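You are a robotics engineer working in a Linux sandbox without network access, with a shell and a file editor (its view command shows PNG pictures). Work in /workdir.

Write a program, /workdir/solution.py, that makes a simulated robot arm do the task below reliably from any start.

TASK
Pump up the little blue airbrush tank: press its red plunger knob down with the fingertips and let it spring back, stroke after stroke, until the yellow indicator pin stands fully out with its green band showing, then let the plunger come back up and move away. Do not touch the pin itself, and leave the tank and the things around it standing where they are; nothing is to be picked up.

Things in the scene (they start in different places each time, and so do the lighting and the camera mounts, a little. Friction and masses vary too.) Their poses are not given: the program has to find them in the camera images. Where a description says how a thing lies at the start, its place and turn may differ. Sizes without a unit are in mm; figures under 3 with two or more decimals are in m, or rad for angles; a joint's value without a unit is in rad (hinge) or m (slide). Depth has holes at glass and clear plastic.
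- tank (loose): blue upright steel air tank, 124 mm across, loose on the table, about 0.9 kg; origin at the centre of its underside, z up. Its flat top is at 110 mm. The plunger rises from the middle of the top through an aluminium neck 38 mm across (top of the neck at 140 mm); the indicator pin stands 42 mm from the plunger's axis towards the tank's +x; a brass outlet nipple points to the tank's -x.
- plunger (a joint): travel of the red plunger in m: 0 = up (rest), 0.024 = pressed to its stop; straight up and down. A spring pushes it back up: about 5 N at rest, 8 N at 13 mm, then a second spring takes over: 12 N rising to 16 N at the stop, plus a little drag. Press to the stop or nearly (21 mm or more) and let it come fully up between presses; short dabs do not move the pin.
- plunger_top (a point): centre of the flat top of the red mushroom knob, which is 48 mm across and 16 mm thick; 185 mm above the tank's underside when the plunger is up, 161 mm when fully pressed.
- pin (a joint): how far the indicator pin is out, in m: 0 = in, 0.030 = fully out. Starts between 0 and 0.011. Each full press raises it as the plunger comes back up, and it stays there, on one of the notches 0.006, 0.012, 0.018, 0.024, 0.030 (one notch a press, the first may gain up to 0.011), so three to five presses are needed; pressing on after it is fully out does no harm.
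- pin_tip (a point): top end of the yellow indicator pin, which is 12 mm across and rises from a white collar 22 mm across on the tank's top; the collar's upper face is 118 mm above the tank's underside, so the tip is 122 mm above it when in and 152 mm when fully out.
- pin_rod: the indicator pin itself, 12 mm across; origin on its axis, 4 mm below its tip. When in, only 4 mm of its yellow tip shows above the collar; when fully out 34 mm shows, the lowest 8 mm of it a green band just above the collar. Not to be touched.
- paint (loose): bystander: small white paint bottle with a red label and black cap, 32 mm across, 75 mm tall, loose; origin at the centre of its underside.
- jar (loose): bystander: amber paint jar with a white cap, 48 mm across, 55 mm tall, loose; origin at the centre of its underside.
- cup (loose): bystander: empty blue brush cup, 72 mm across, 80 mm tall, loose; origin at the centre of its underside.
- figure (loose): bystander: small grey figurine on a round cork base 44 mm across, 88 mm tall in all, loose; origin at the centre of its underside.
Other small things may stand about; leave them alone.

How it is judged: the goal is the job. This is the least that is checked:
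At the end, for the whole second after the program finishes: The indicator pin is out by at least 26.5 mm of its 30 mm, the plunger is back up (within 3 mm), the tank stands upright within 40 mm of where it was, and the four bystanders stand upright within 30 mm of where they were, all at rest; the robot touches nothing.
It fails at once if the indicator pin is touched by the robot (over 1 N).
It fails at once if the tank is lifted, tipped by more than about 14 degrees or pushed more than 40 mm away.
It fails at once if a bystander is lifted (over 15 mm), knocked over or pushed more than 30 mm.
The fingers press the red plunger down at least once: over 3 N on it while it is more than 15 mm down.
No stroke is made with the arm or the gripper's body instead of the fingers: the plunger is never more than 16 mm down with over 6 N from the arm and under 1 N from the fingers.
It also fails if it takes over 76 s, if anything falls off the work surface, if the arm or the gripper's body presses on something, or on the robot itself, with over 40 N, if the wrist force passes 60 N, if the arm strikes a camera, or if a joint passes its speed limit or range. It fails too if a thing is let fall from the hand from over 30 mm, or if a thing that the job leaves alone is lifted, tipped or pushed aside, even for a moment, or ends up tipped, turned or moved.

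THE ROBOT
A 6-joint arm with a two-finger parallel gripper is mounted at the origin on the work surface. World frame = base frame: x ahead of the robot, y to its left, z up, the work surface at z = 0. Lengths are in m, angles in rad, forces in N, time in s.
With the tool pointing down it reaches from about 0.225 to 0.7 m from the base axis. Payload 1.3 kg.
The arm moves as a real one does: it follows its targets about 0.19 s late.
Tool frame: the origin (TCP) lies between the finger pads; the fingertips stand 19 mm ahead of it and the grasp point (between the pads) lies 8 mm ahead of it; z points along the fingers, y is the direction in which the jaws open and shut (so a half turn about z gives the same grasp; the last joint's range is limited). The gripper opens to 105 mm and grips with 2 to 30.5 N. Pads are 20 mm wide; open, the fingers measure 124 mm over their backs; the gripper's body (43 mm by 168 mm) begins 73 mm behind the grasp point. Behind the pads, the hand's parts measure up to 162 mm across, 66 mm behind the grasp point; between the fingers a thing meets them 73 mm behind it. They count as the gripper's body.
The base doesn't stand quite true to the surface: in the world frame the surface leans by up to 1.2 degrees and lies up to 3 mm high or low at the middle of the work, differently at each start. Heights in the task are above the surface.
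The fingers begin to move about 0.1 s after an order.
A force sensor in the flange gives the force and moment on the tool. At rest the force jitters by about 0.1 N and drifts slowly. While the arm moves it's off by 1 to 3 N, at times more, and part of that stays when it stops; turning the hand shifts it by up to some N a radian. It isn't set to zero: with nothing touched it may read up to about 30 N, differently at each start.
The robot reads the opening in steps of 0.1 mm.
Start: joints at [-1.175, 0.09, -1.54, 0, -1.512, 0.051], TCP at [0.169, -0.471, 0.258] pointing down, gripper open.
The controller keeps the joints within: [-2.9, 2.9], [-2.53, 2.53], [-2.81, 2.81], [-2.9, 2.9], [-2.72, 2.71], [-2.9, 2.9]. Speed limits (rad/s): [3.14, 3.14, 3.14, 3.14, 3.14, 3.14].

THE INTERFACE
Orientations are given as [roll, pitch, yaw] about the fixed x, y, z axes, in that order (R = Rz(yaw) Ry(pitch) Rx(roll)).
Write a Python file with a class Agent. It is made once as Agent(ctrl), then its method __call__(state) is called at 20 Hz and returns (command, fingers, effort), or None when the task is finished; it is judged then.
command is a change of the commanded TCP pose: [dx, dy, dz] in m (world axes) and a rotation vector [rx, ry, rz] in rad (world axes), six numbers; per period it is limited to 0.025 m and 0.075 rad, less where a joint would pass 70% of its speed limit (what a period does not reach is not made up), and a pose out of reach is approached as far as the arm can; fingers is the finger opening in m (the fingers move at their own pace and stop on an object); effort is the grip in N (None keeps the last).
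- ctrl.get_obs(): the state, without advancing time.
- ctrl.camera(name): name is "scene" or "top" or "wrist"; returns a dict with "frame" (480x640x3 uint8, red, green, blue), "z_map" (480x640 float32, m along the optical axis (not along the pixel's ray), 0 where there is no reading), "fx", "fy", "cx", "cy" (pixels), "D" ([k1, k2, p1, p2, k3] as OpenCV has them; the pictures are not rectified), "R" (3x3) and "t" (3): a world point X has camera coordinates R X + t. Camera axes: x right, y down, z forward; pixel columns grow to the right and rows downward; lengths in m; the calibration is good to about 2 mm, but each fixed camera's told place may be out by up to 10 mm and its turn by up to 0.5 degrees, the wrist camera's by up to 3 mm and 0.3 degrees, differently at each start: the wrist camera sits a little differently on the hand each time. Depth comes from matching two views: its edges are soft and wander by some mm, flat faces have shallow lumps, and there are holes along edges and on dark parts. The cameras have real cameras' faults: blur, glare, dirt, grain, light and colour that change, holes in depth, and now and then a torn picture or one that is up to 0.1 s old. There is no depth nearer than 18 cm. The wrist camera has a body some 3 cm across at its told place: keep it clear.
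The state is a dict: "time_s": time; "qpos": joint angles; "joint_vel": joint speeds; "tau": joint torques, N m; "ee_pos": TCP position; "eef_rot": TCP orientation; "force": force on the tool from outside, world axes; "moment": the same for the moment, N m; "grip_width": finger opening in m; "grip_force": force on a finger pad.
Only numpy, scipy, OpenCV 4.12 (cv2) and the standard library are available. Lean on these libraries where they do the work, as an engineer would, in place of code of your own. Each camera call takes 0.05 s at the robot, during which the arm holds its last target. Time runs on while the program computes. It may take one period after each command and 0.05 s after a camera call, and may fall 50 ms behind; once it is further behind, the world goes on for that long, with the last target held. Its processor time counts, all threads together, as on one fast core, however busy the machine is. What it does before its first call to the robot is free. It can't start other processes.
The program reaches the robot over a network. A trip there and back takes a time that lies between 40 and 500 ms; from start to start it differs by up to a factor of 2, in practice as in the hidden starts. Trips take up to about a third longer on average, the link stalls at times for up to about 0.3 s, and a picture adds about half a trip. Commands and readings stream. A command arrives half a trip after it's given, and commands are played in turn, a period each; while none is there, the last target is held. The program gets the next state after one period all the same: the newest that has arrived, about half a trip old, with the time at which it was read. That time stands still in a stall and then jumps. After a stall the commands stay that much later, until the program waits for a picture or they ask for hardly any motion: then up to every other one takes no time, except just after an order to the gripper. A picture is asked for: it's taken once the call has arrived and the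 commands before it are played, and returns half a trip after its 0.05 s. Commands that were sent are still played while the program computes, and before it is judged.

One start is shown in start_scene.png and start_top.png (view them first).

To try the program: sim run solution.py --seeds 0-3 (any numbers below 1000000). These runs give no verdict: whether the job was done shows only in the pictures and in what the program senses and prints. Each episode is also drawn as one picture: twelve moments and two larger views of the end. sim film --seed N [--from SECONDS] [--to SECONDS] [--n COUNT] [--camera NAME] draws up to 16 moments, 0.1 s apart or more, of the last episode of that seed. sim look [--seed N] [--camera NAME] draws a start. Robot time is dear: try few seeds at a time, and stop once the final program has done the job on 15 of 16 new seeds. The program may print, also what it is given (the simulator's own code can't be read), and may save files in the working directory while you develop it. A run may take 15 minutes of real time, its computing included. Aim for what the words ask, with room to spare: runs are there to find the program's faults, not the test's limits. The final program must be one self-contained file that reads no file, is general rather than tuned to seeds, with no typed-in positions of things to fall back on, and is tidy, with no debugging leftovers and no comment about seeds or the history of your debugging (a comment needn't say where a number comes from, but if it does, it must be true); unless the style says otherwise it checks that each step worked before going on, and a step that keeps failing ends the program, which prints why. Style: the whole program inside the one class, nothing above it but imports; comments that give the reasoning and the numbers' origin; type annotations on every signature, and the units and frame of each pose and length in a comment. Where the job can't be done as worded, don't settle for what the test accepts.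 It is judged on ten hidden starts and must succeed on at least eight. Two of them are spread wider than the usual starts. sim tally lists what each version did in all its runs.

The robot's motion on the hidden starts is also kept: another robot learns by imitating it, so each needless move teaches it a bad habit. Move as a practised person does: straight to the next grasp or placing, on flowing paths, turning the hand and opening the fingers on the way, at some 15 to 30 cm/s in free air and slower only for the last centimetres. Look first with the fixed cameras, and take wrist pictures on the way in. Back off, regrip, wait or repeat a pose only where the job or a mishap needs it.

View /workdir/start_scene.png

View /workdir/start_top.png

```bash
cd /workdir; ls -la; sim --help; sim run --help; sim look --help; sim film --help; nproc; python3 -V
```

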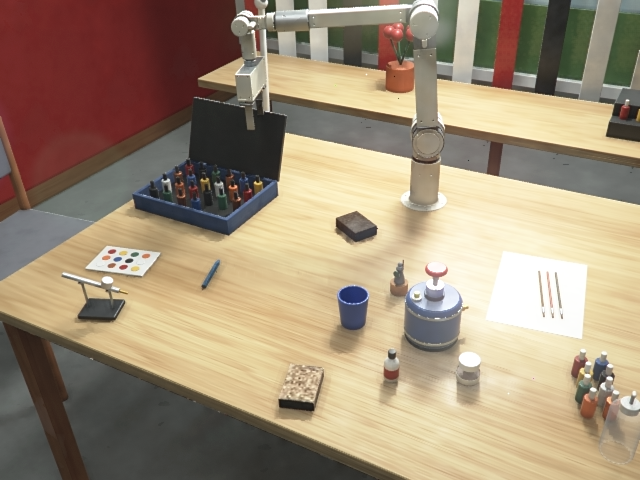

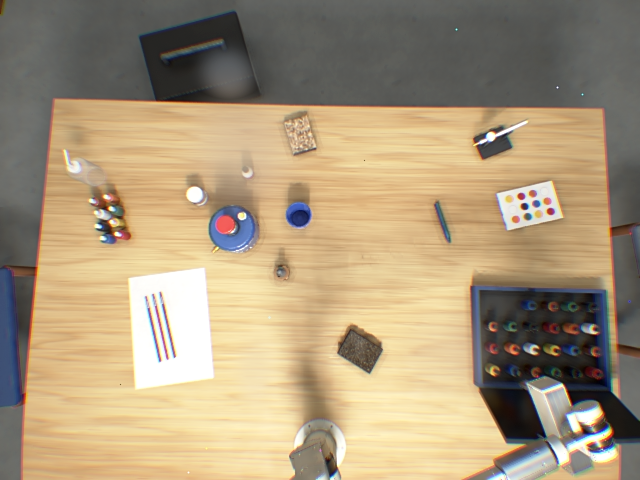

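```text
total 692
drwxr-xr-x  3 agent agent   4096 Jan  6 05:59 .
drwxr-xr-x 23 root  root    4096 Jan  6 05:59 ..
drwxr-xr-x  2 agent agent   4096 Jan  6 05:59 pics
-rw-r--r--  1 agent agent 379287 Jan  1  1970 start_scene.png
-rw-r--r--  1 agent agent 313604 Jan  1  1970 start_top.png
usage: sim [-h] {run,look,film,tally} ...

positional arguments:
  {run,look,film,tally}

options:
  -h, --help            show this help message and exit
usage: sim run [-h] [--seeds SEEDS] [--film] program

positional arguments:
  program

options:
  -h, --help     show this help message and exit
  --seeds SEEDS
  --film
usage: sim look [-h] [--seed SEED] [--camera CAMERA]

options:
  -h, --help       show this help message and exit
  --seed SEED
  --camera CAMERA
usage: sim film [-h] [--seed SEED] [--from START] [--to STOP] [--n N]
                [--camera CAMERA]

options:
  -h, --help       show this help message and exit
  --seed SEED
  --from START
  --to STOP
  --n N
  --camera CAMERA
4
Python 3.13.15
```

```bash
cd /workdir; mkdir -p data; cat > grab.py <<'E'
import numpy as np, pickle, time, os
class Agent:
    def __init__(s, ctrl):
        s.c=ctrl
    def __call__(s, st):
        d={'st':st}
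        for n in ('top','scene','wrist'):
            d[n]=s.c.camera(n); print(n, s.c.get_obs()['time_s'])
        k=len(os.listdir('/workdir/data'))
        pickle.dump(d,open(f'/workdir/data/g{k}.pkl','wb'))
        print(st)
        for n in ('top','scene','wrist'): print({k:v for k,v in d[n].items() if k not in('frame','z_map')})
        return None
E
sim run grab.py --seeds 0-0; ls data pics; sim look --seed 1; sim look --seed 2 --camera wrist
```

```text
seed 0: ran (1.95 s)
  peaks (forces smoothed over 0.04 s; joint_speed as a share of its limit): {'wrist_N': 0.02, 'joint_speed': 0.0}
  printed:
    top 0.1583
    scene 0.375
    wrist 0.5917
    {'time_s': 0.0, 'qpos': array([-1.17549961e+00,  9.09360867e-02, -1.54187862e+00,  1.19105967e-04,
           -1.51150247e+00,  5.04914076e-02]), 'joint_vel': array([ 3.47071794e-05, -7.80951388e-04, -8.10297504e-04, -3.02459060e-04,
           -1.81806053e-03, -7.37065141e-04]), 'tau': array([-8.22673916e-03, -1.15304348e+01,  8.27299903e+00, -3.87143984e-01,
           -6.47218580e-04,  1.90616548e-02]), 'ee_pos': array([ 0.16880192, -0.46998494,  0.2562064 ]), 'eef_rot': array([ 3.14157387e+00,  2.72705563e-03, -1.22599826e+00]), 'force': array([  3.45640613,   6.16706441, -10.29945868]), 'moment': array([ 0.20242109, -0.02018702,  0.05704965]), 'grip_force': 0.0, 'grip_width': 0.105076}
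    {'fx': 478.3, 'fy': 478.3, 'cx': 323.5, 'cy': 212.7, 'D': array([ 0.16, -0.22,  0.  ,  0.  ,  0.  ]), 'R': array([[-0.01017432, -0.99990018, -0.00980332],
           [-0.99115301,  0.01138179, -0.1322353 ],
           [ 0.13233368,  0.00837119, -0.99116987]]), 't': array([-2.18280744e-04,  6.14349572e-01,  1.29497415e+00])}
    {'fx': 662.2, 'fy': 662.2, 'cx': 337.2, 'cy': 257.1, 'D': array([0.0486, 0.    , 0.    , 0.    , 0.    ]), 'R': array([[-0.47842492,  0.87787413,  0.021133  ],
           [ 0.50512355,  0.29480922, -0.8111336 ],
           [-0.71830341, -0.37739175, -0.58447898]]), 't': array([ 0.26573659, -0.19433001,  2.01054036])}
    {'fx': 333.73333333333335, 'fy': 338.46666666666664, 'cx': 319.5, 'cy': 239.5, 'D': array([-0.0428, -0.001 ,  0.    ,  0.    ,  0.    ]), 'R': array([[-0.94080627, -0.33894322, -0.00102261],
           [-0.32150823,  0.89144852,  0.31929922],
           [-0.1073127 ,  0.30072749, -0.9476534 ]]), 't': array([-0.01865466,  0.43219479,  0.54902304])}
1 run
data:
g0.pkl

pics:
picture: /workdir/pics/look_1.png
picture: /workdir/pics/look_2.png
```

```bash
cd /workdir; sed -i '/print(st)/d;/for n in (.top.,.scene.,.wrist.): print/d' grab.py; sim run grab.py --seeds 1-7 | grep -v peaks; ls data pics
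cat > v.py <<'E'
import pickle,cv2,numpy as np
for n in ('top','scene'):
    ims=[pickle.load(open(f'data/g{k}.pkl','rb'))[n]['frame'][:,:,::-1] for k in range(8)]
    cv2.imwrite(f'pics/all_{n}.png',np.vstack([np.hstack(ims[0:3]),np.hstack(ims[3:6]),np.hstack(ims[5:8])]))
d=pickle.load(open('data/g0.pkl','rb'))
o=[]
for n in ('top','scene','wrist'):
    z=d[n]['z_map'];m=z>0;lo,hi=np.percentile(z[m],[2,80])
    c=cv2.applyColorMap(np.clip((z-lo)/(hi-lo)*255,0,255).astype('u1'),cv2.COLORMAP_TURBO);c[~m]=0
    o.append(np.vstack([d[n]['frame'][:,:,::-1],c]))
cv2.imwrite('pics/d0.png',np.hstack(o))
E
python3 v.py
```

View /workdir/pics/all_top.png

View /workdir/pics/all_scene.png

View /workdir/pics/d0.png

```text
seed 1: ran (2.2 s)
  printed:
    top 0.2
    scene 0.5167
    wrist 0.825
seed 2: ran (2.08 s, 0.07 s of it while the program computed)
  printed:
    top 0.2417
    scene 0.425
    wrist 0.65
seed 3: ran (2.2 s, 0.08 s of it while the program computed)
  printed:
    top 0.2833
    scene 0.575
    wrist 0.8167
seed 4: ran (2.21 s)
  printed:
    top 0.2333
    scene 0.5083
    wrist 0.8167
seed 5: ran (2.15 s)
  printed:
    top 0.1167
    scene 0.5333
    wrist 0.775
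seed 6: ran (1.99 s)
  printed:
    top 0.175
    scene 0.4
    wrist 0.6333
seed 7: ran (1.97 s)
  printed:
    top 0.15
    scene 0.3833
    wrist 0.6167
7 run
data:
g0.pkl
g1.pkl
g2.pkl
g3.pkl
g4.pkl
g5.pkl
g6.pkl
g7.pkl

pics:
look_1.png
look_2.png
```

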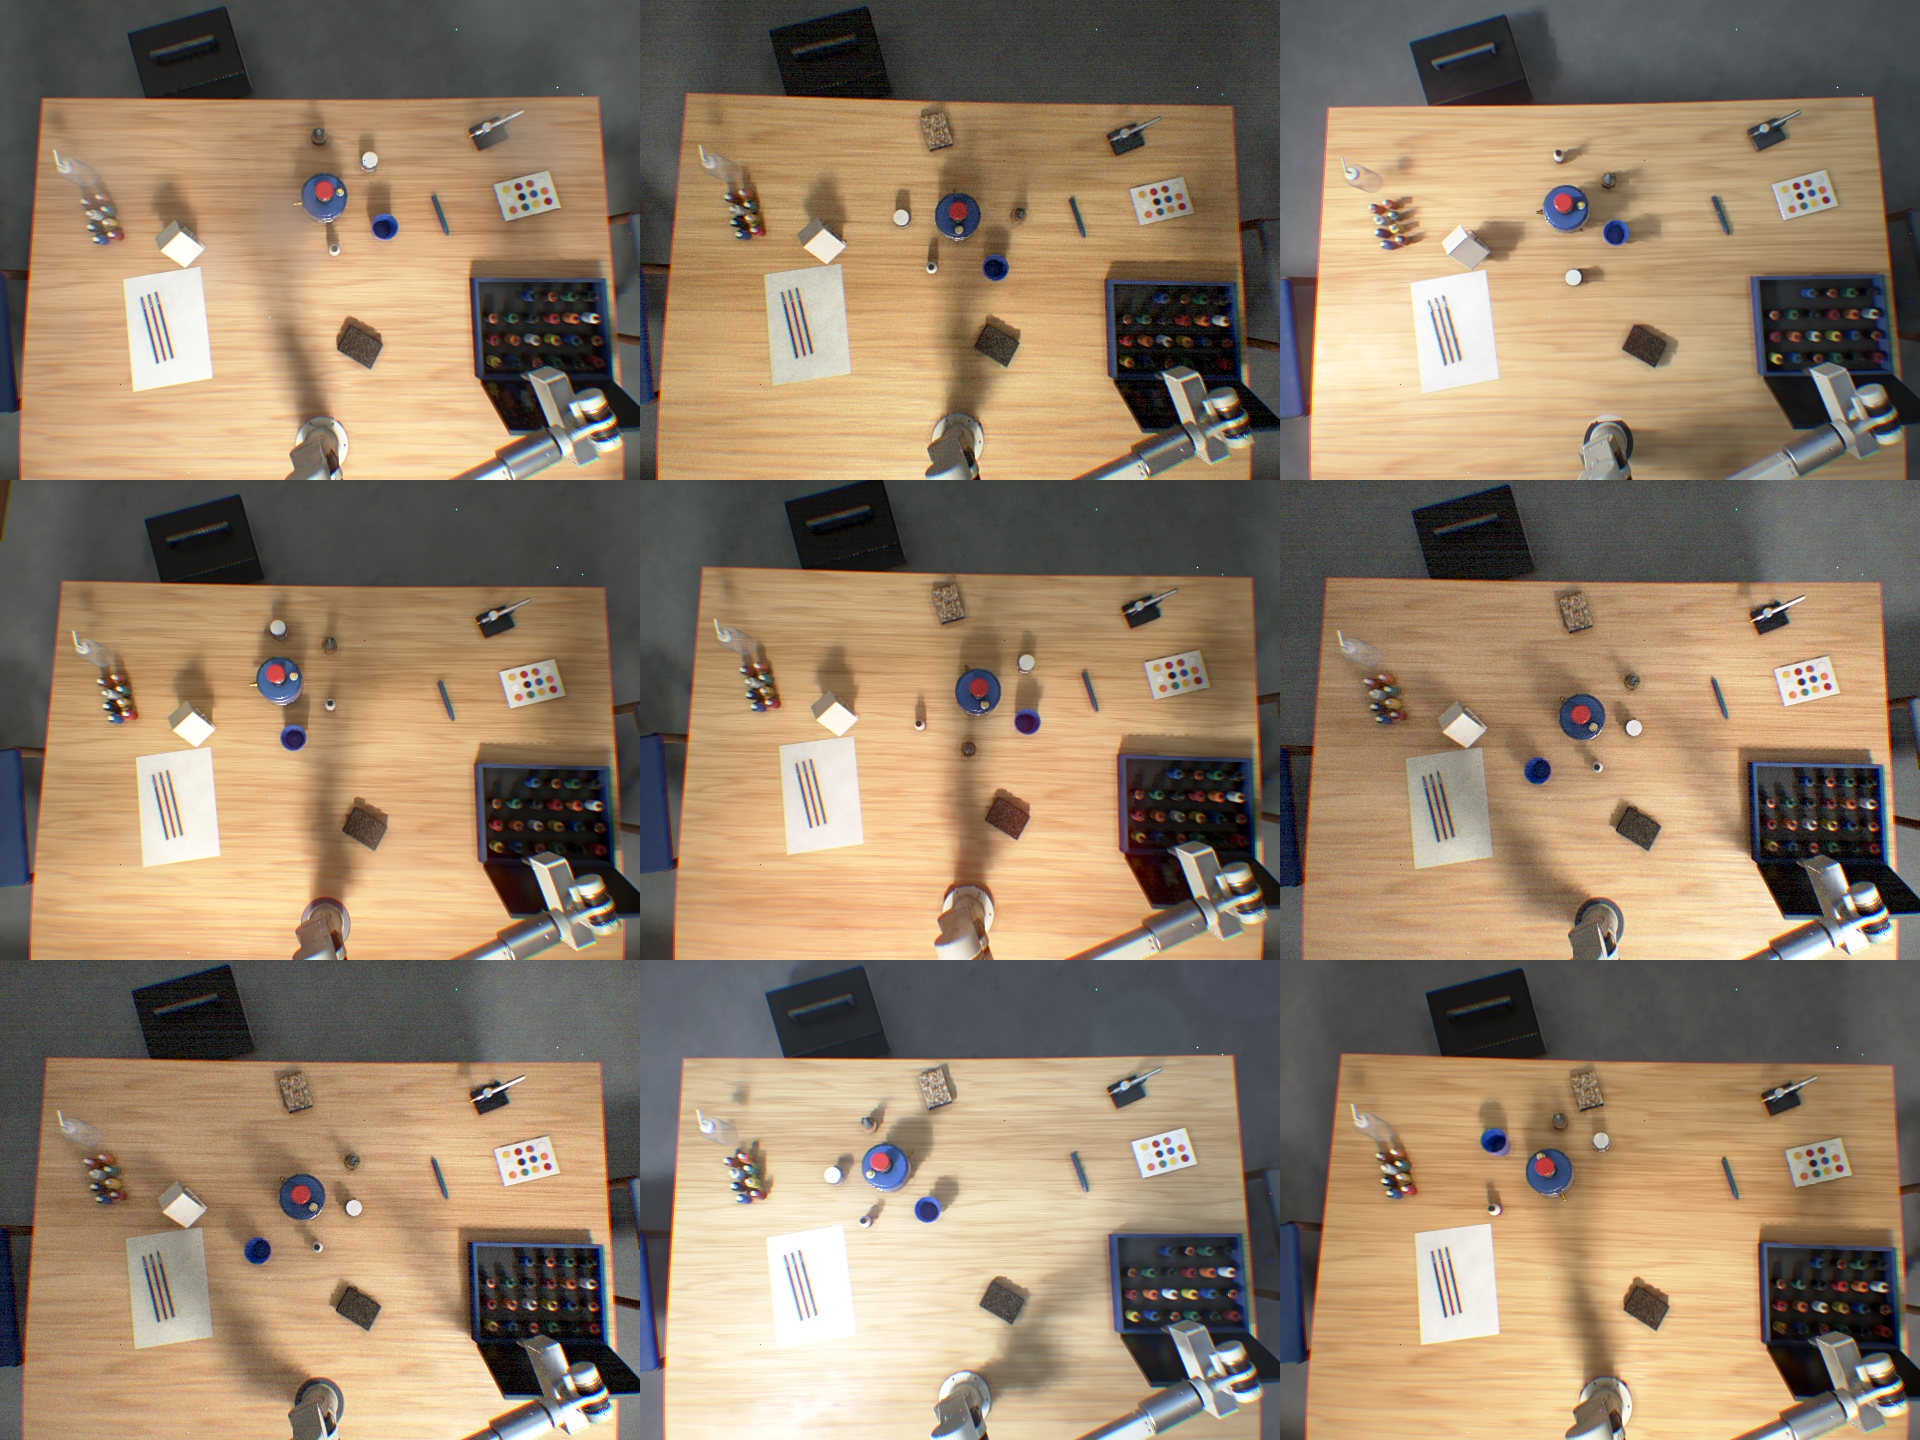

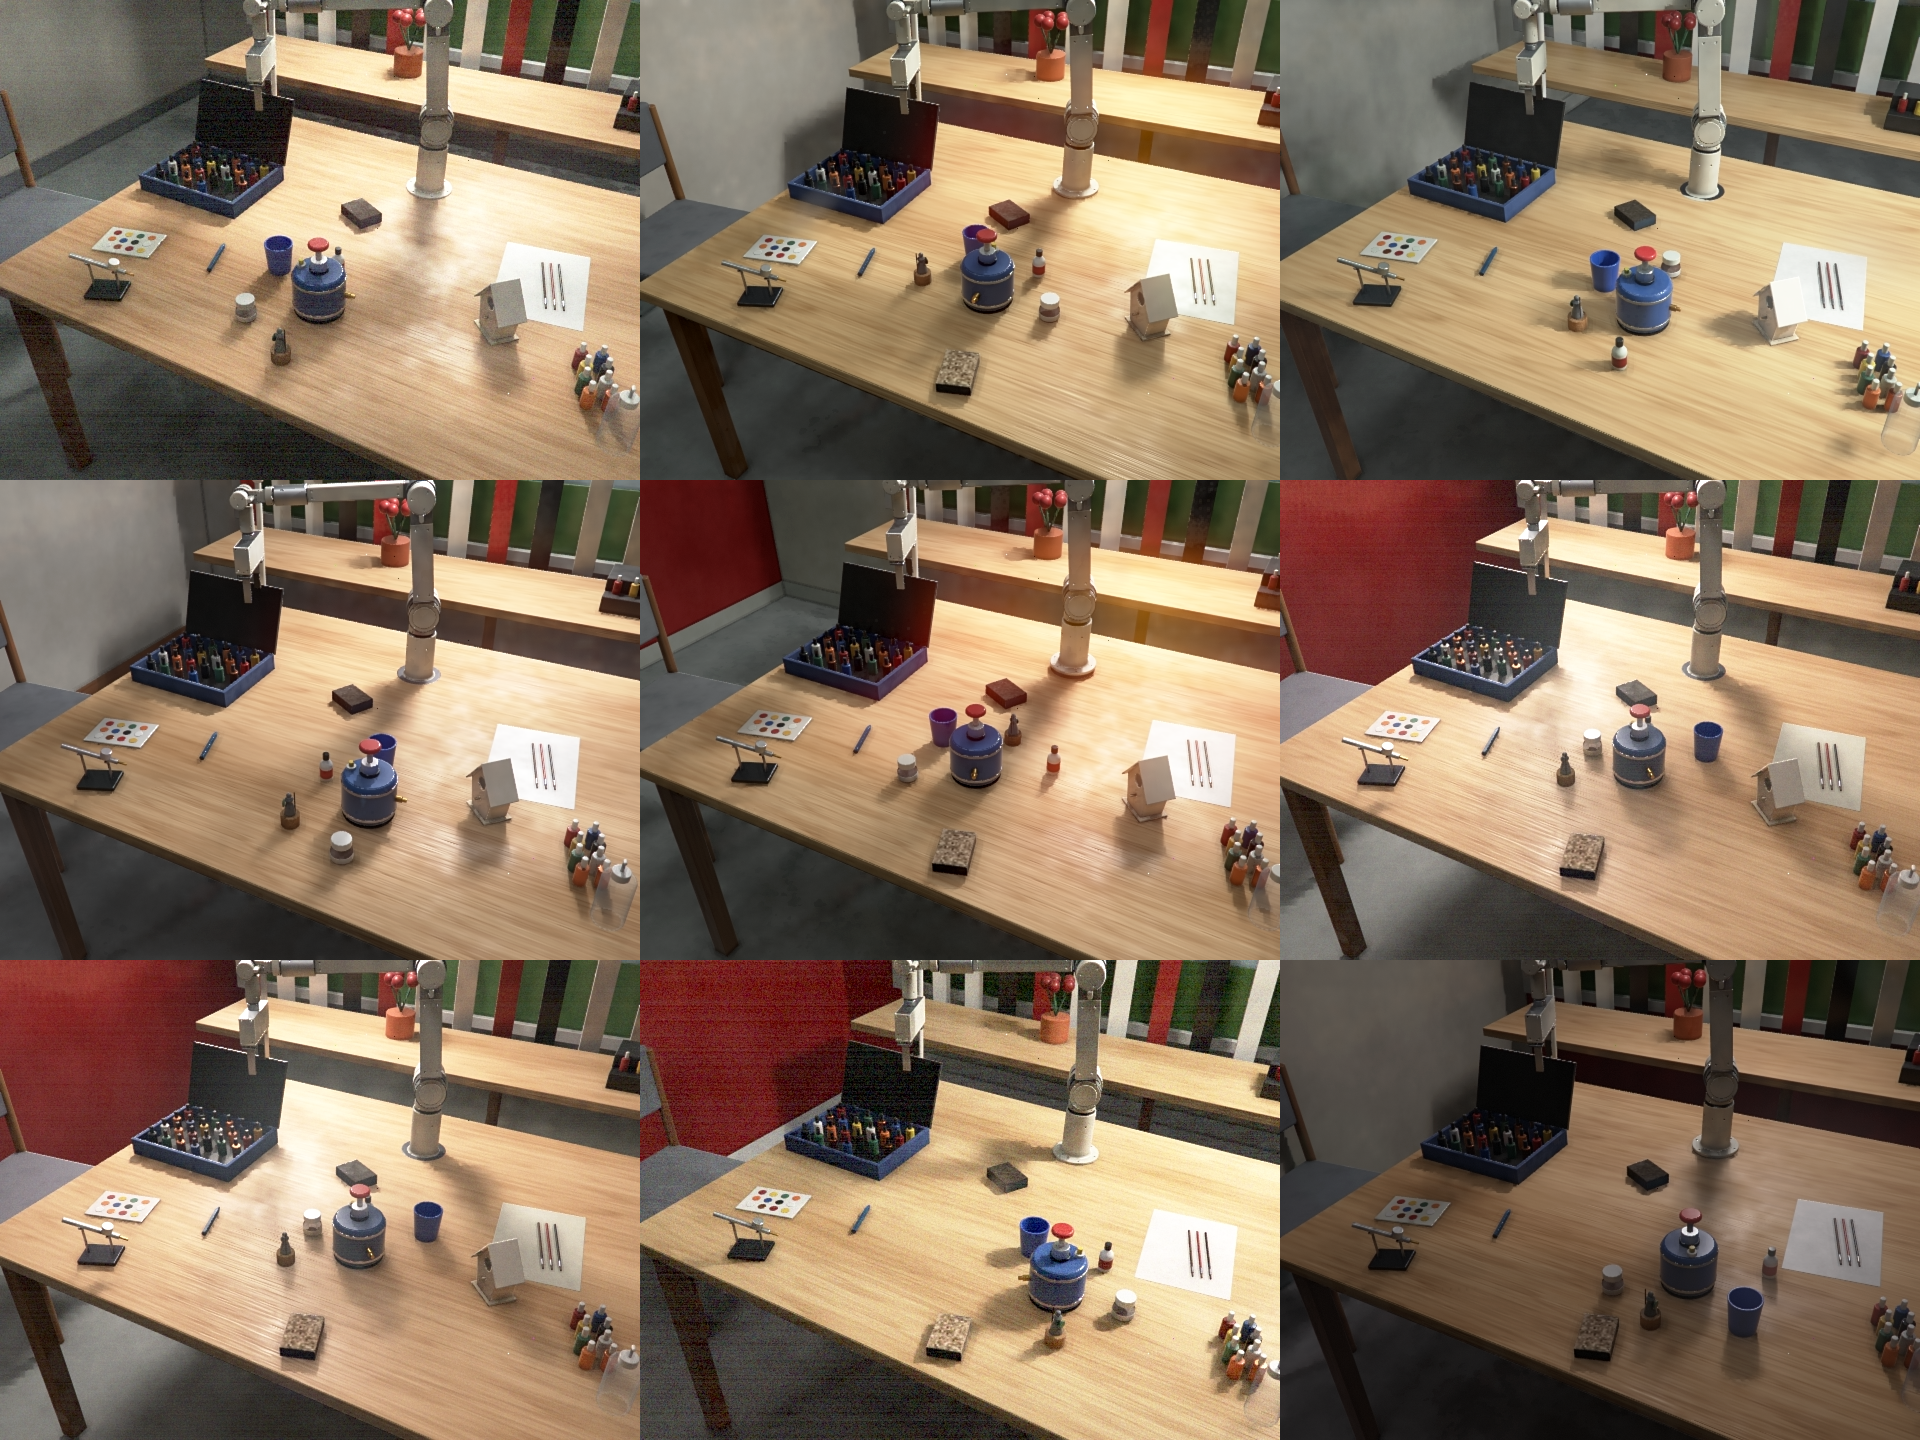

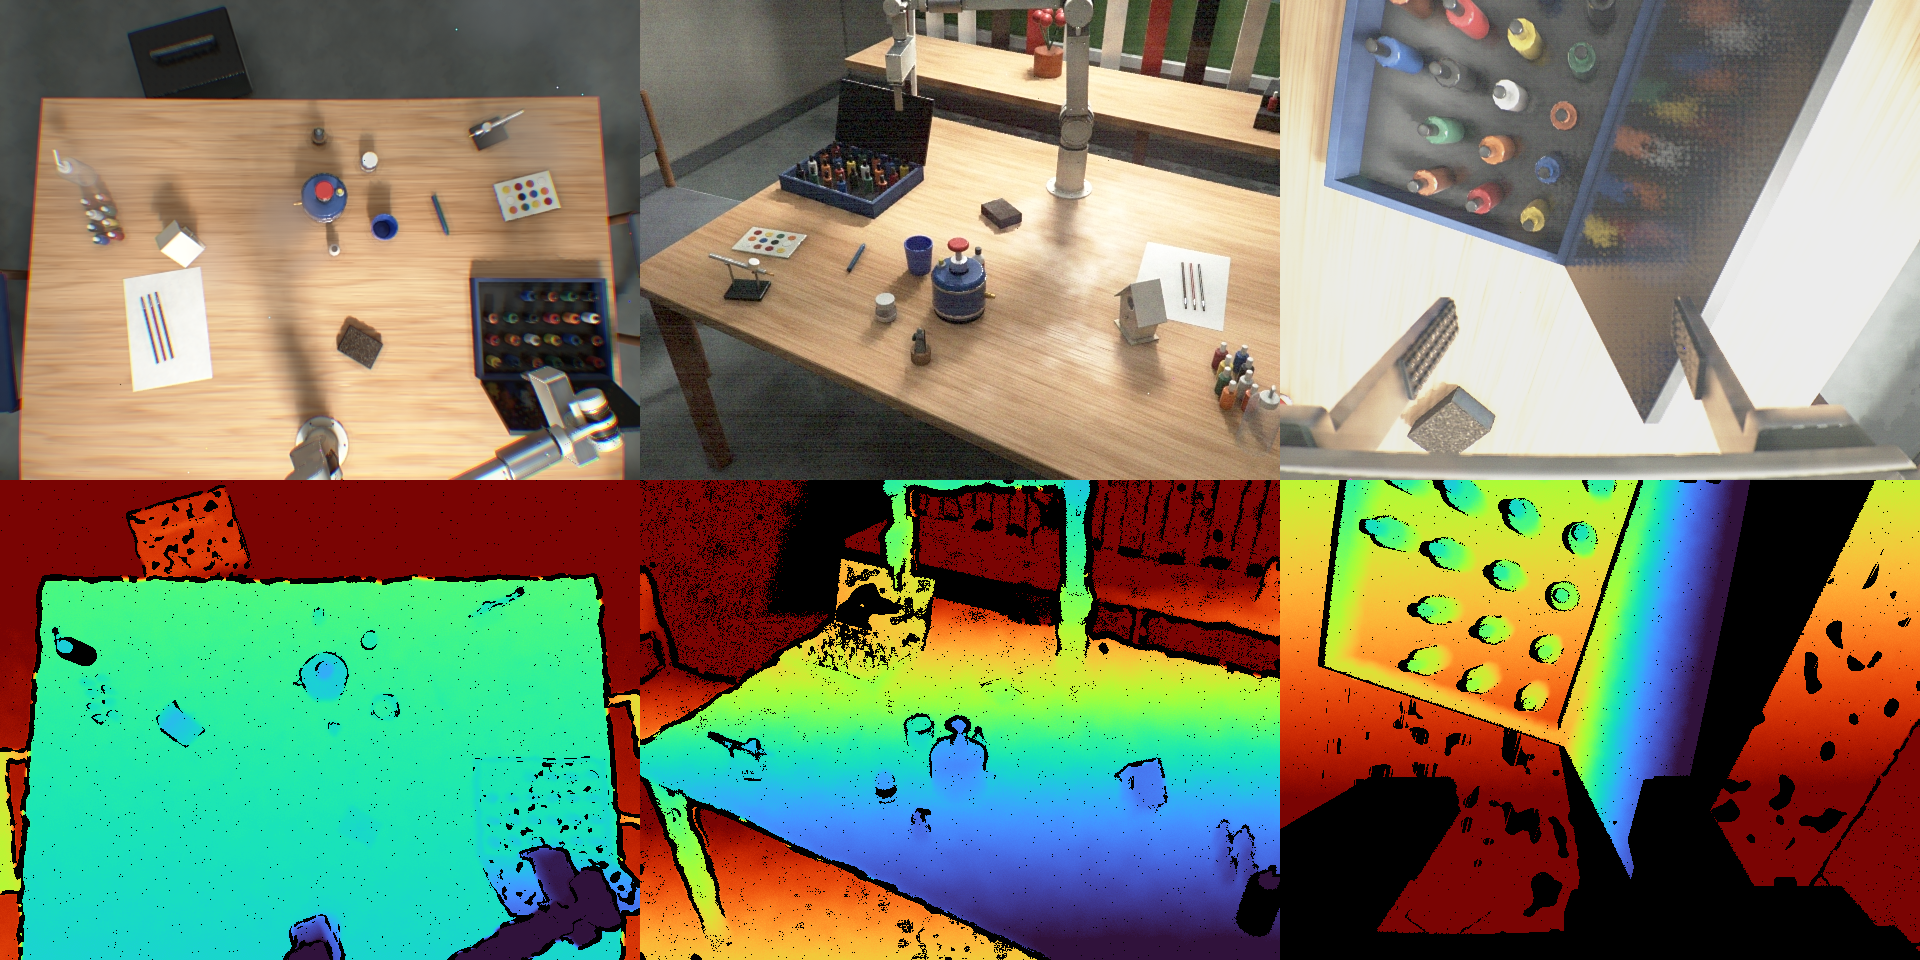

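```bash
cd /workdir; cat > g.py <<'E'
import pickle,cv2,numpy as np
from scipy.spatial.transform import Rotation as Ro
np.set_printoptions(precision=4,suppress=True)
def cloud(c):
    K=np.array([[c['fx'],0,c['cx']],[0,c['fy'],c['cy']],[0,0,1]])
    u,v=np.meshgrid(np.arange(640.),np.arange(480.))
    n=cv2.undistortPoints(np.stack([u,v],-1).reshape(-1,1,2),K,c['D']).reshape(480,640,2)
    P=np.dstack([n,np.ones((480,640))])*c['z_map'][...,None]
    return (P-c['t'])@c['R']
if __name__=='__main__':
  rows=[]
  for k in range(8):
    d=pickle.load(open(f'data/g{k}.pkl','rb'));st=d['st'];w=d['wrist']
    Rt=Ro.from_euler('xyz',st['eef_rot']).as_matrix()
    C=-w['R'].T@w['t']
    print(k,'cam in tool',Rt.T@(C-st['ee_pos']),Rt.T@w['R'][2],'top',-d['top']['R'].T@d['top']['t'],'scene',-d['scene']['R'].T@d['scene']['t'])
    P=cloud(w);m=w['z_map']>0;print('  wrist max z',P[m][np.argmax(P[m][:,2])])
    P=cloud(d['scene']);m=(d['scene']['z_map']>0)&(P[...,1]<-.3)&(P[...,1]>-.42)&(P[...,0]>-.1)&(P[...,0]<.3)&(P[...,2]<.3);print('  lid',P[m][np.argsort(P[m][:,2])[-10]])
    r=[]
    P=cloud(d['top']);f=d['top']['frame'].astype(float)
    m=(d['top']['z_map']>0)&(P[...,2]>.15)&(P[...,2]<.22)&(f[...,0]>1.8*f[...,1])&(P[...,0]>.25)
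    kn=np.median(P[m],0);print('  knob',kn,m.sum())
    for n in('top','scene'):
        c=d[n];X=c['R']@(kn-[0,0,.07])+c['t'];u=int(X[0]/X[2]*c['fx']+c['cx']);v=int(X[1]/X[2]*c['fy']+c['cy'])
        s=40 if n=='top' else 52
        r.append(cv2.resize(c['frame'][v-s:v+s,u-s:u+s,::-1],(240,240),interpolation=cv2.INTER_CUBIC))
        z=cloud(c)[v-s:v+s,u-s:u+s,2];zz=cv2.applyColorMap(np.clip(z/.2*255,0,255).astype('u1'),cv2.COLORMAP_TURBO);zz[c['z_map'][v-s:v+s,u-s:u+s]==0]=0
        r.append(cv2.resize(zz,(240,240),interpolation=0))
    rows.append(np.vstack(r))
  cv2.imwrite('pics/crop.png',np.hstack(rows))
E
python3 g.py
```

View /workdir/pics/crop.png

```text
0 cam in tool [ 0.0852  0.0185 -0.1263] [-0.3167 -0.0007  0.9485] top [ 0.4375 -0.0181  1.3648] scene [1.6695 0.5828 1.0119]
  wrist max z [ 0.1064 -0.496   0.2196]
  lid [ 0.0933 -0.4062  0.232 ]
  knob [ 0.6525 -0.0124  0.1822] 211
1 cam in tool [ 0.0852  0.0185 -0.1263] [-0.3167 -0.0007  0.9485] top [0.4247 0.005  1.3888] scene [1.6837 0.5896 0.9963]
  wrist max z [ 0.0952 -0.4847  0.2241]
  lid [ 0.0944 -0.418   0.1784]
  knob [0.6033 0.0071 0.1869] 217
2 cam in tool [ 0.0852  0.0185 -0.1263] [-0.3167 -0.0007  0.9485] top [0.4375 0.0107 1.3827] scene [1.6894 0.5748 0.9421]
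  wrist max z [ 0.1146 -0.4137  0.2257]
  lid [ 0.0902 -0.4185  0.2147]
  knob [0.6184 0.1143 0.1754] 206
3 cam in tool [ 0.0852  0.0185 -0.1263] [-0.3167 -0.0007  0.9485] top [0.4328 0.0004 1.3867] scene [1.6964 0.6162 0.9775]
  wrist max z [ 0.1119 -0.424   0.2224]
  lid [ 0.1725 -0.4197  0.1056]
  knob [0.6402 0.1354 0.1765] 179
4 cam in tool [ 0.0852  0.0185 -0.1264] [-0.3166 -0.0007  0.9486] top [ 0.4146 -0.0003  1.3843] scene [1.6679 0.5831 1.009 ]
  wrist max z [ 0.0976 -0.4921  0.2216]
  lid [ 0.1597 -0.4118  0.1106]
  knob [ 0.5865 -0.0214  0.1786] 237
5 cam in tool [ 0.0852  0.0185 -0.1264] [-0.3166 -0.0007  0.9486] top [ 0.4717 -0.01    1.3801] scene [1.6858 0.5881 0.984 ]
  wrist max z [ 0.1098 -0.4201  0.2311]
  lid [ 0.2658 -0.4175  0.0506]
  knob [0.5419 0.045  0.1835] 244
6 cam in tool [ 0.0852  0.0185 -0.1263] [-0.3167 -0.0007  0.9485] top [ 0.4272 -0.0038  1.3698] scene [1.6777 0.5673 0.9958]
  wrist max z [ 0.0972 -0.4897  0.2229]
  lid [ 0.2862 -0.4171  0.0416]
  knob [0.6169 0.2048 0.1811] 232
7 cam in tool [ 0.0852  0.0185 -0.1264] [-0.3166 -0.0007  0.9486] top [ 0.3976 -0.0245  1.3645] scene [1.6532 0.5643 0.9821]
  wrist max z [ 0.0995 -0.488   0.2244]
  lid [ 0.102  -0.4196  0.2068]
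  knob [0.5984 0.1643 0.1831] 254
```

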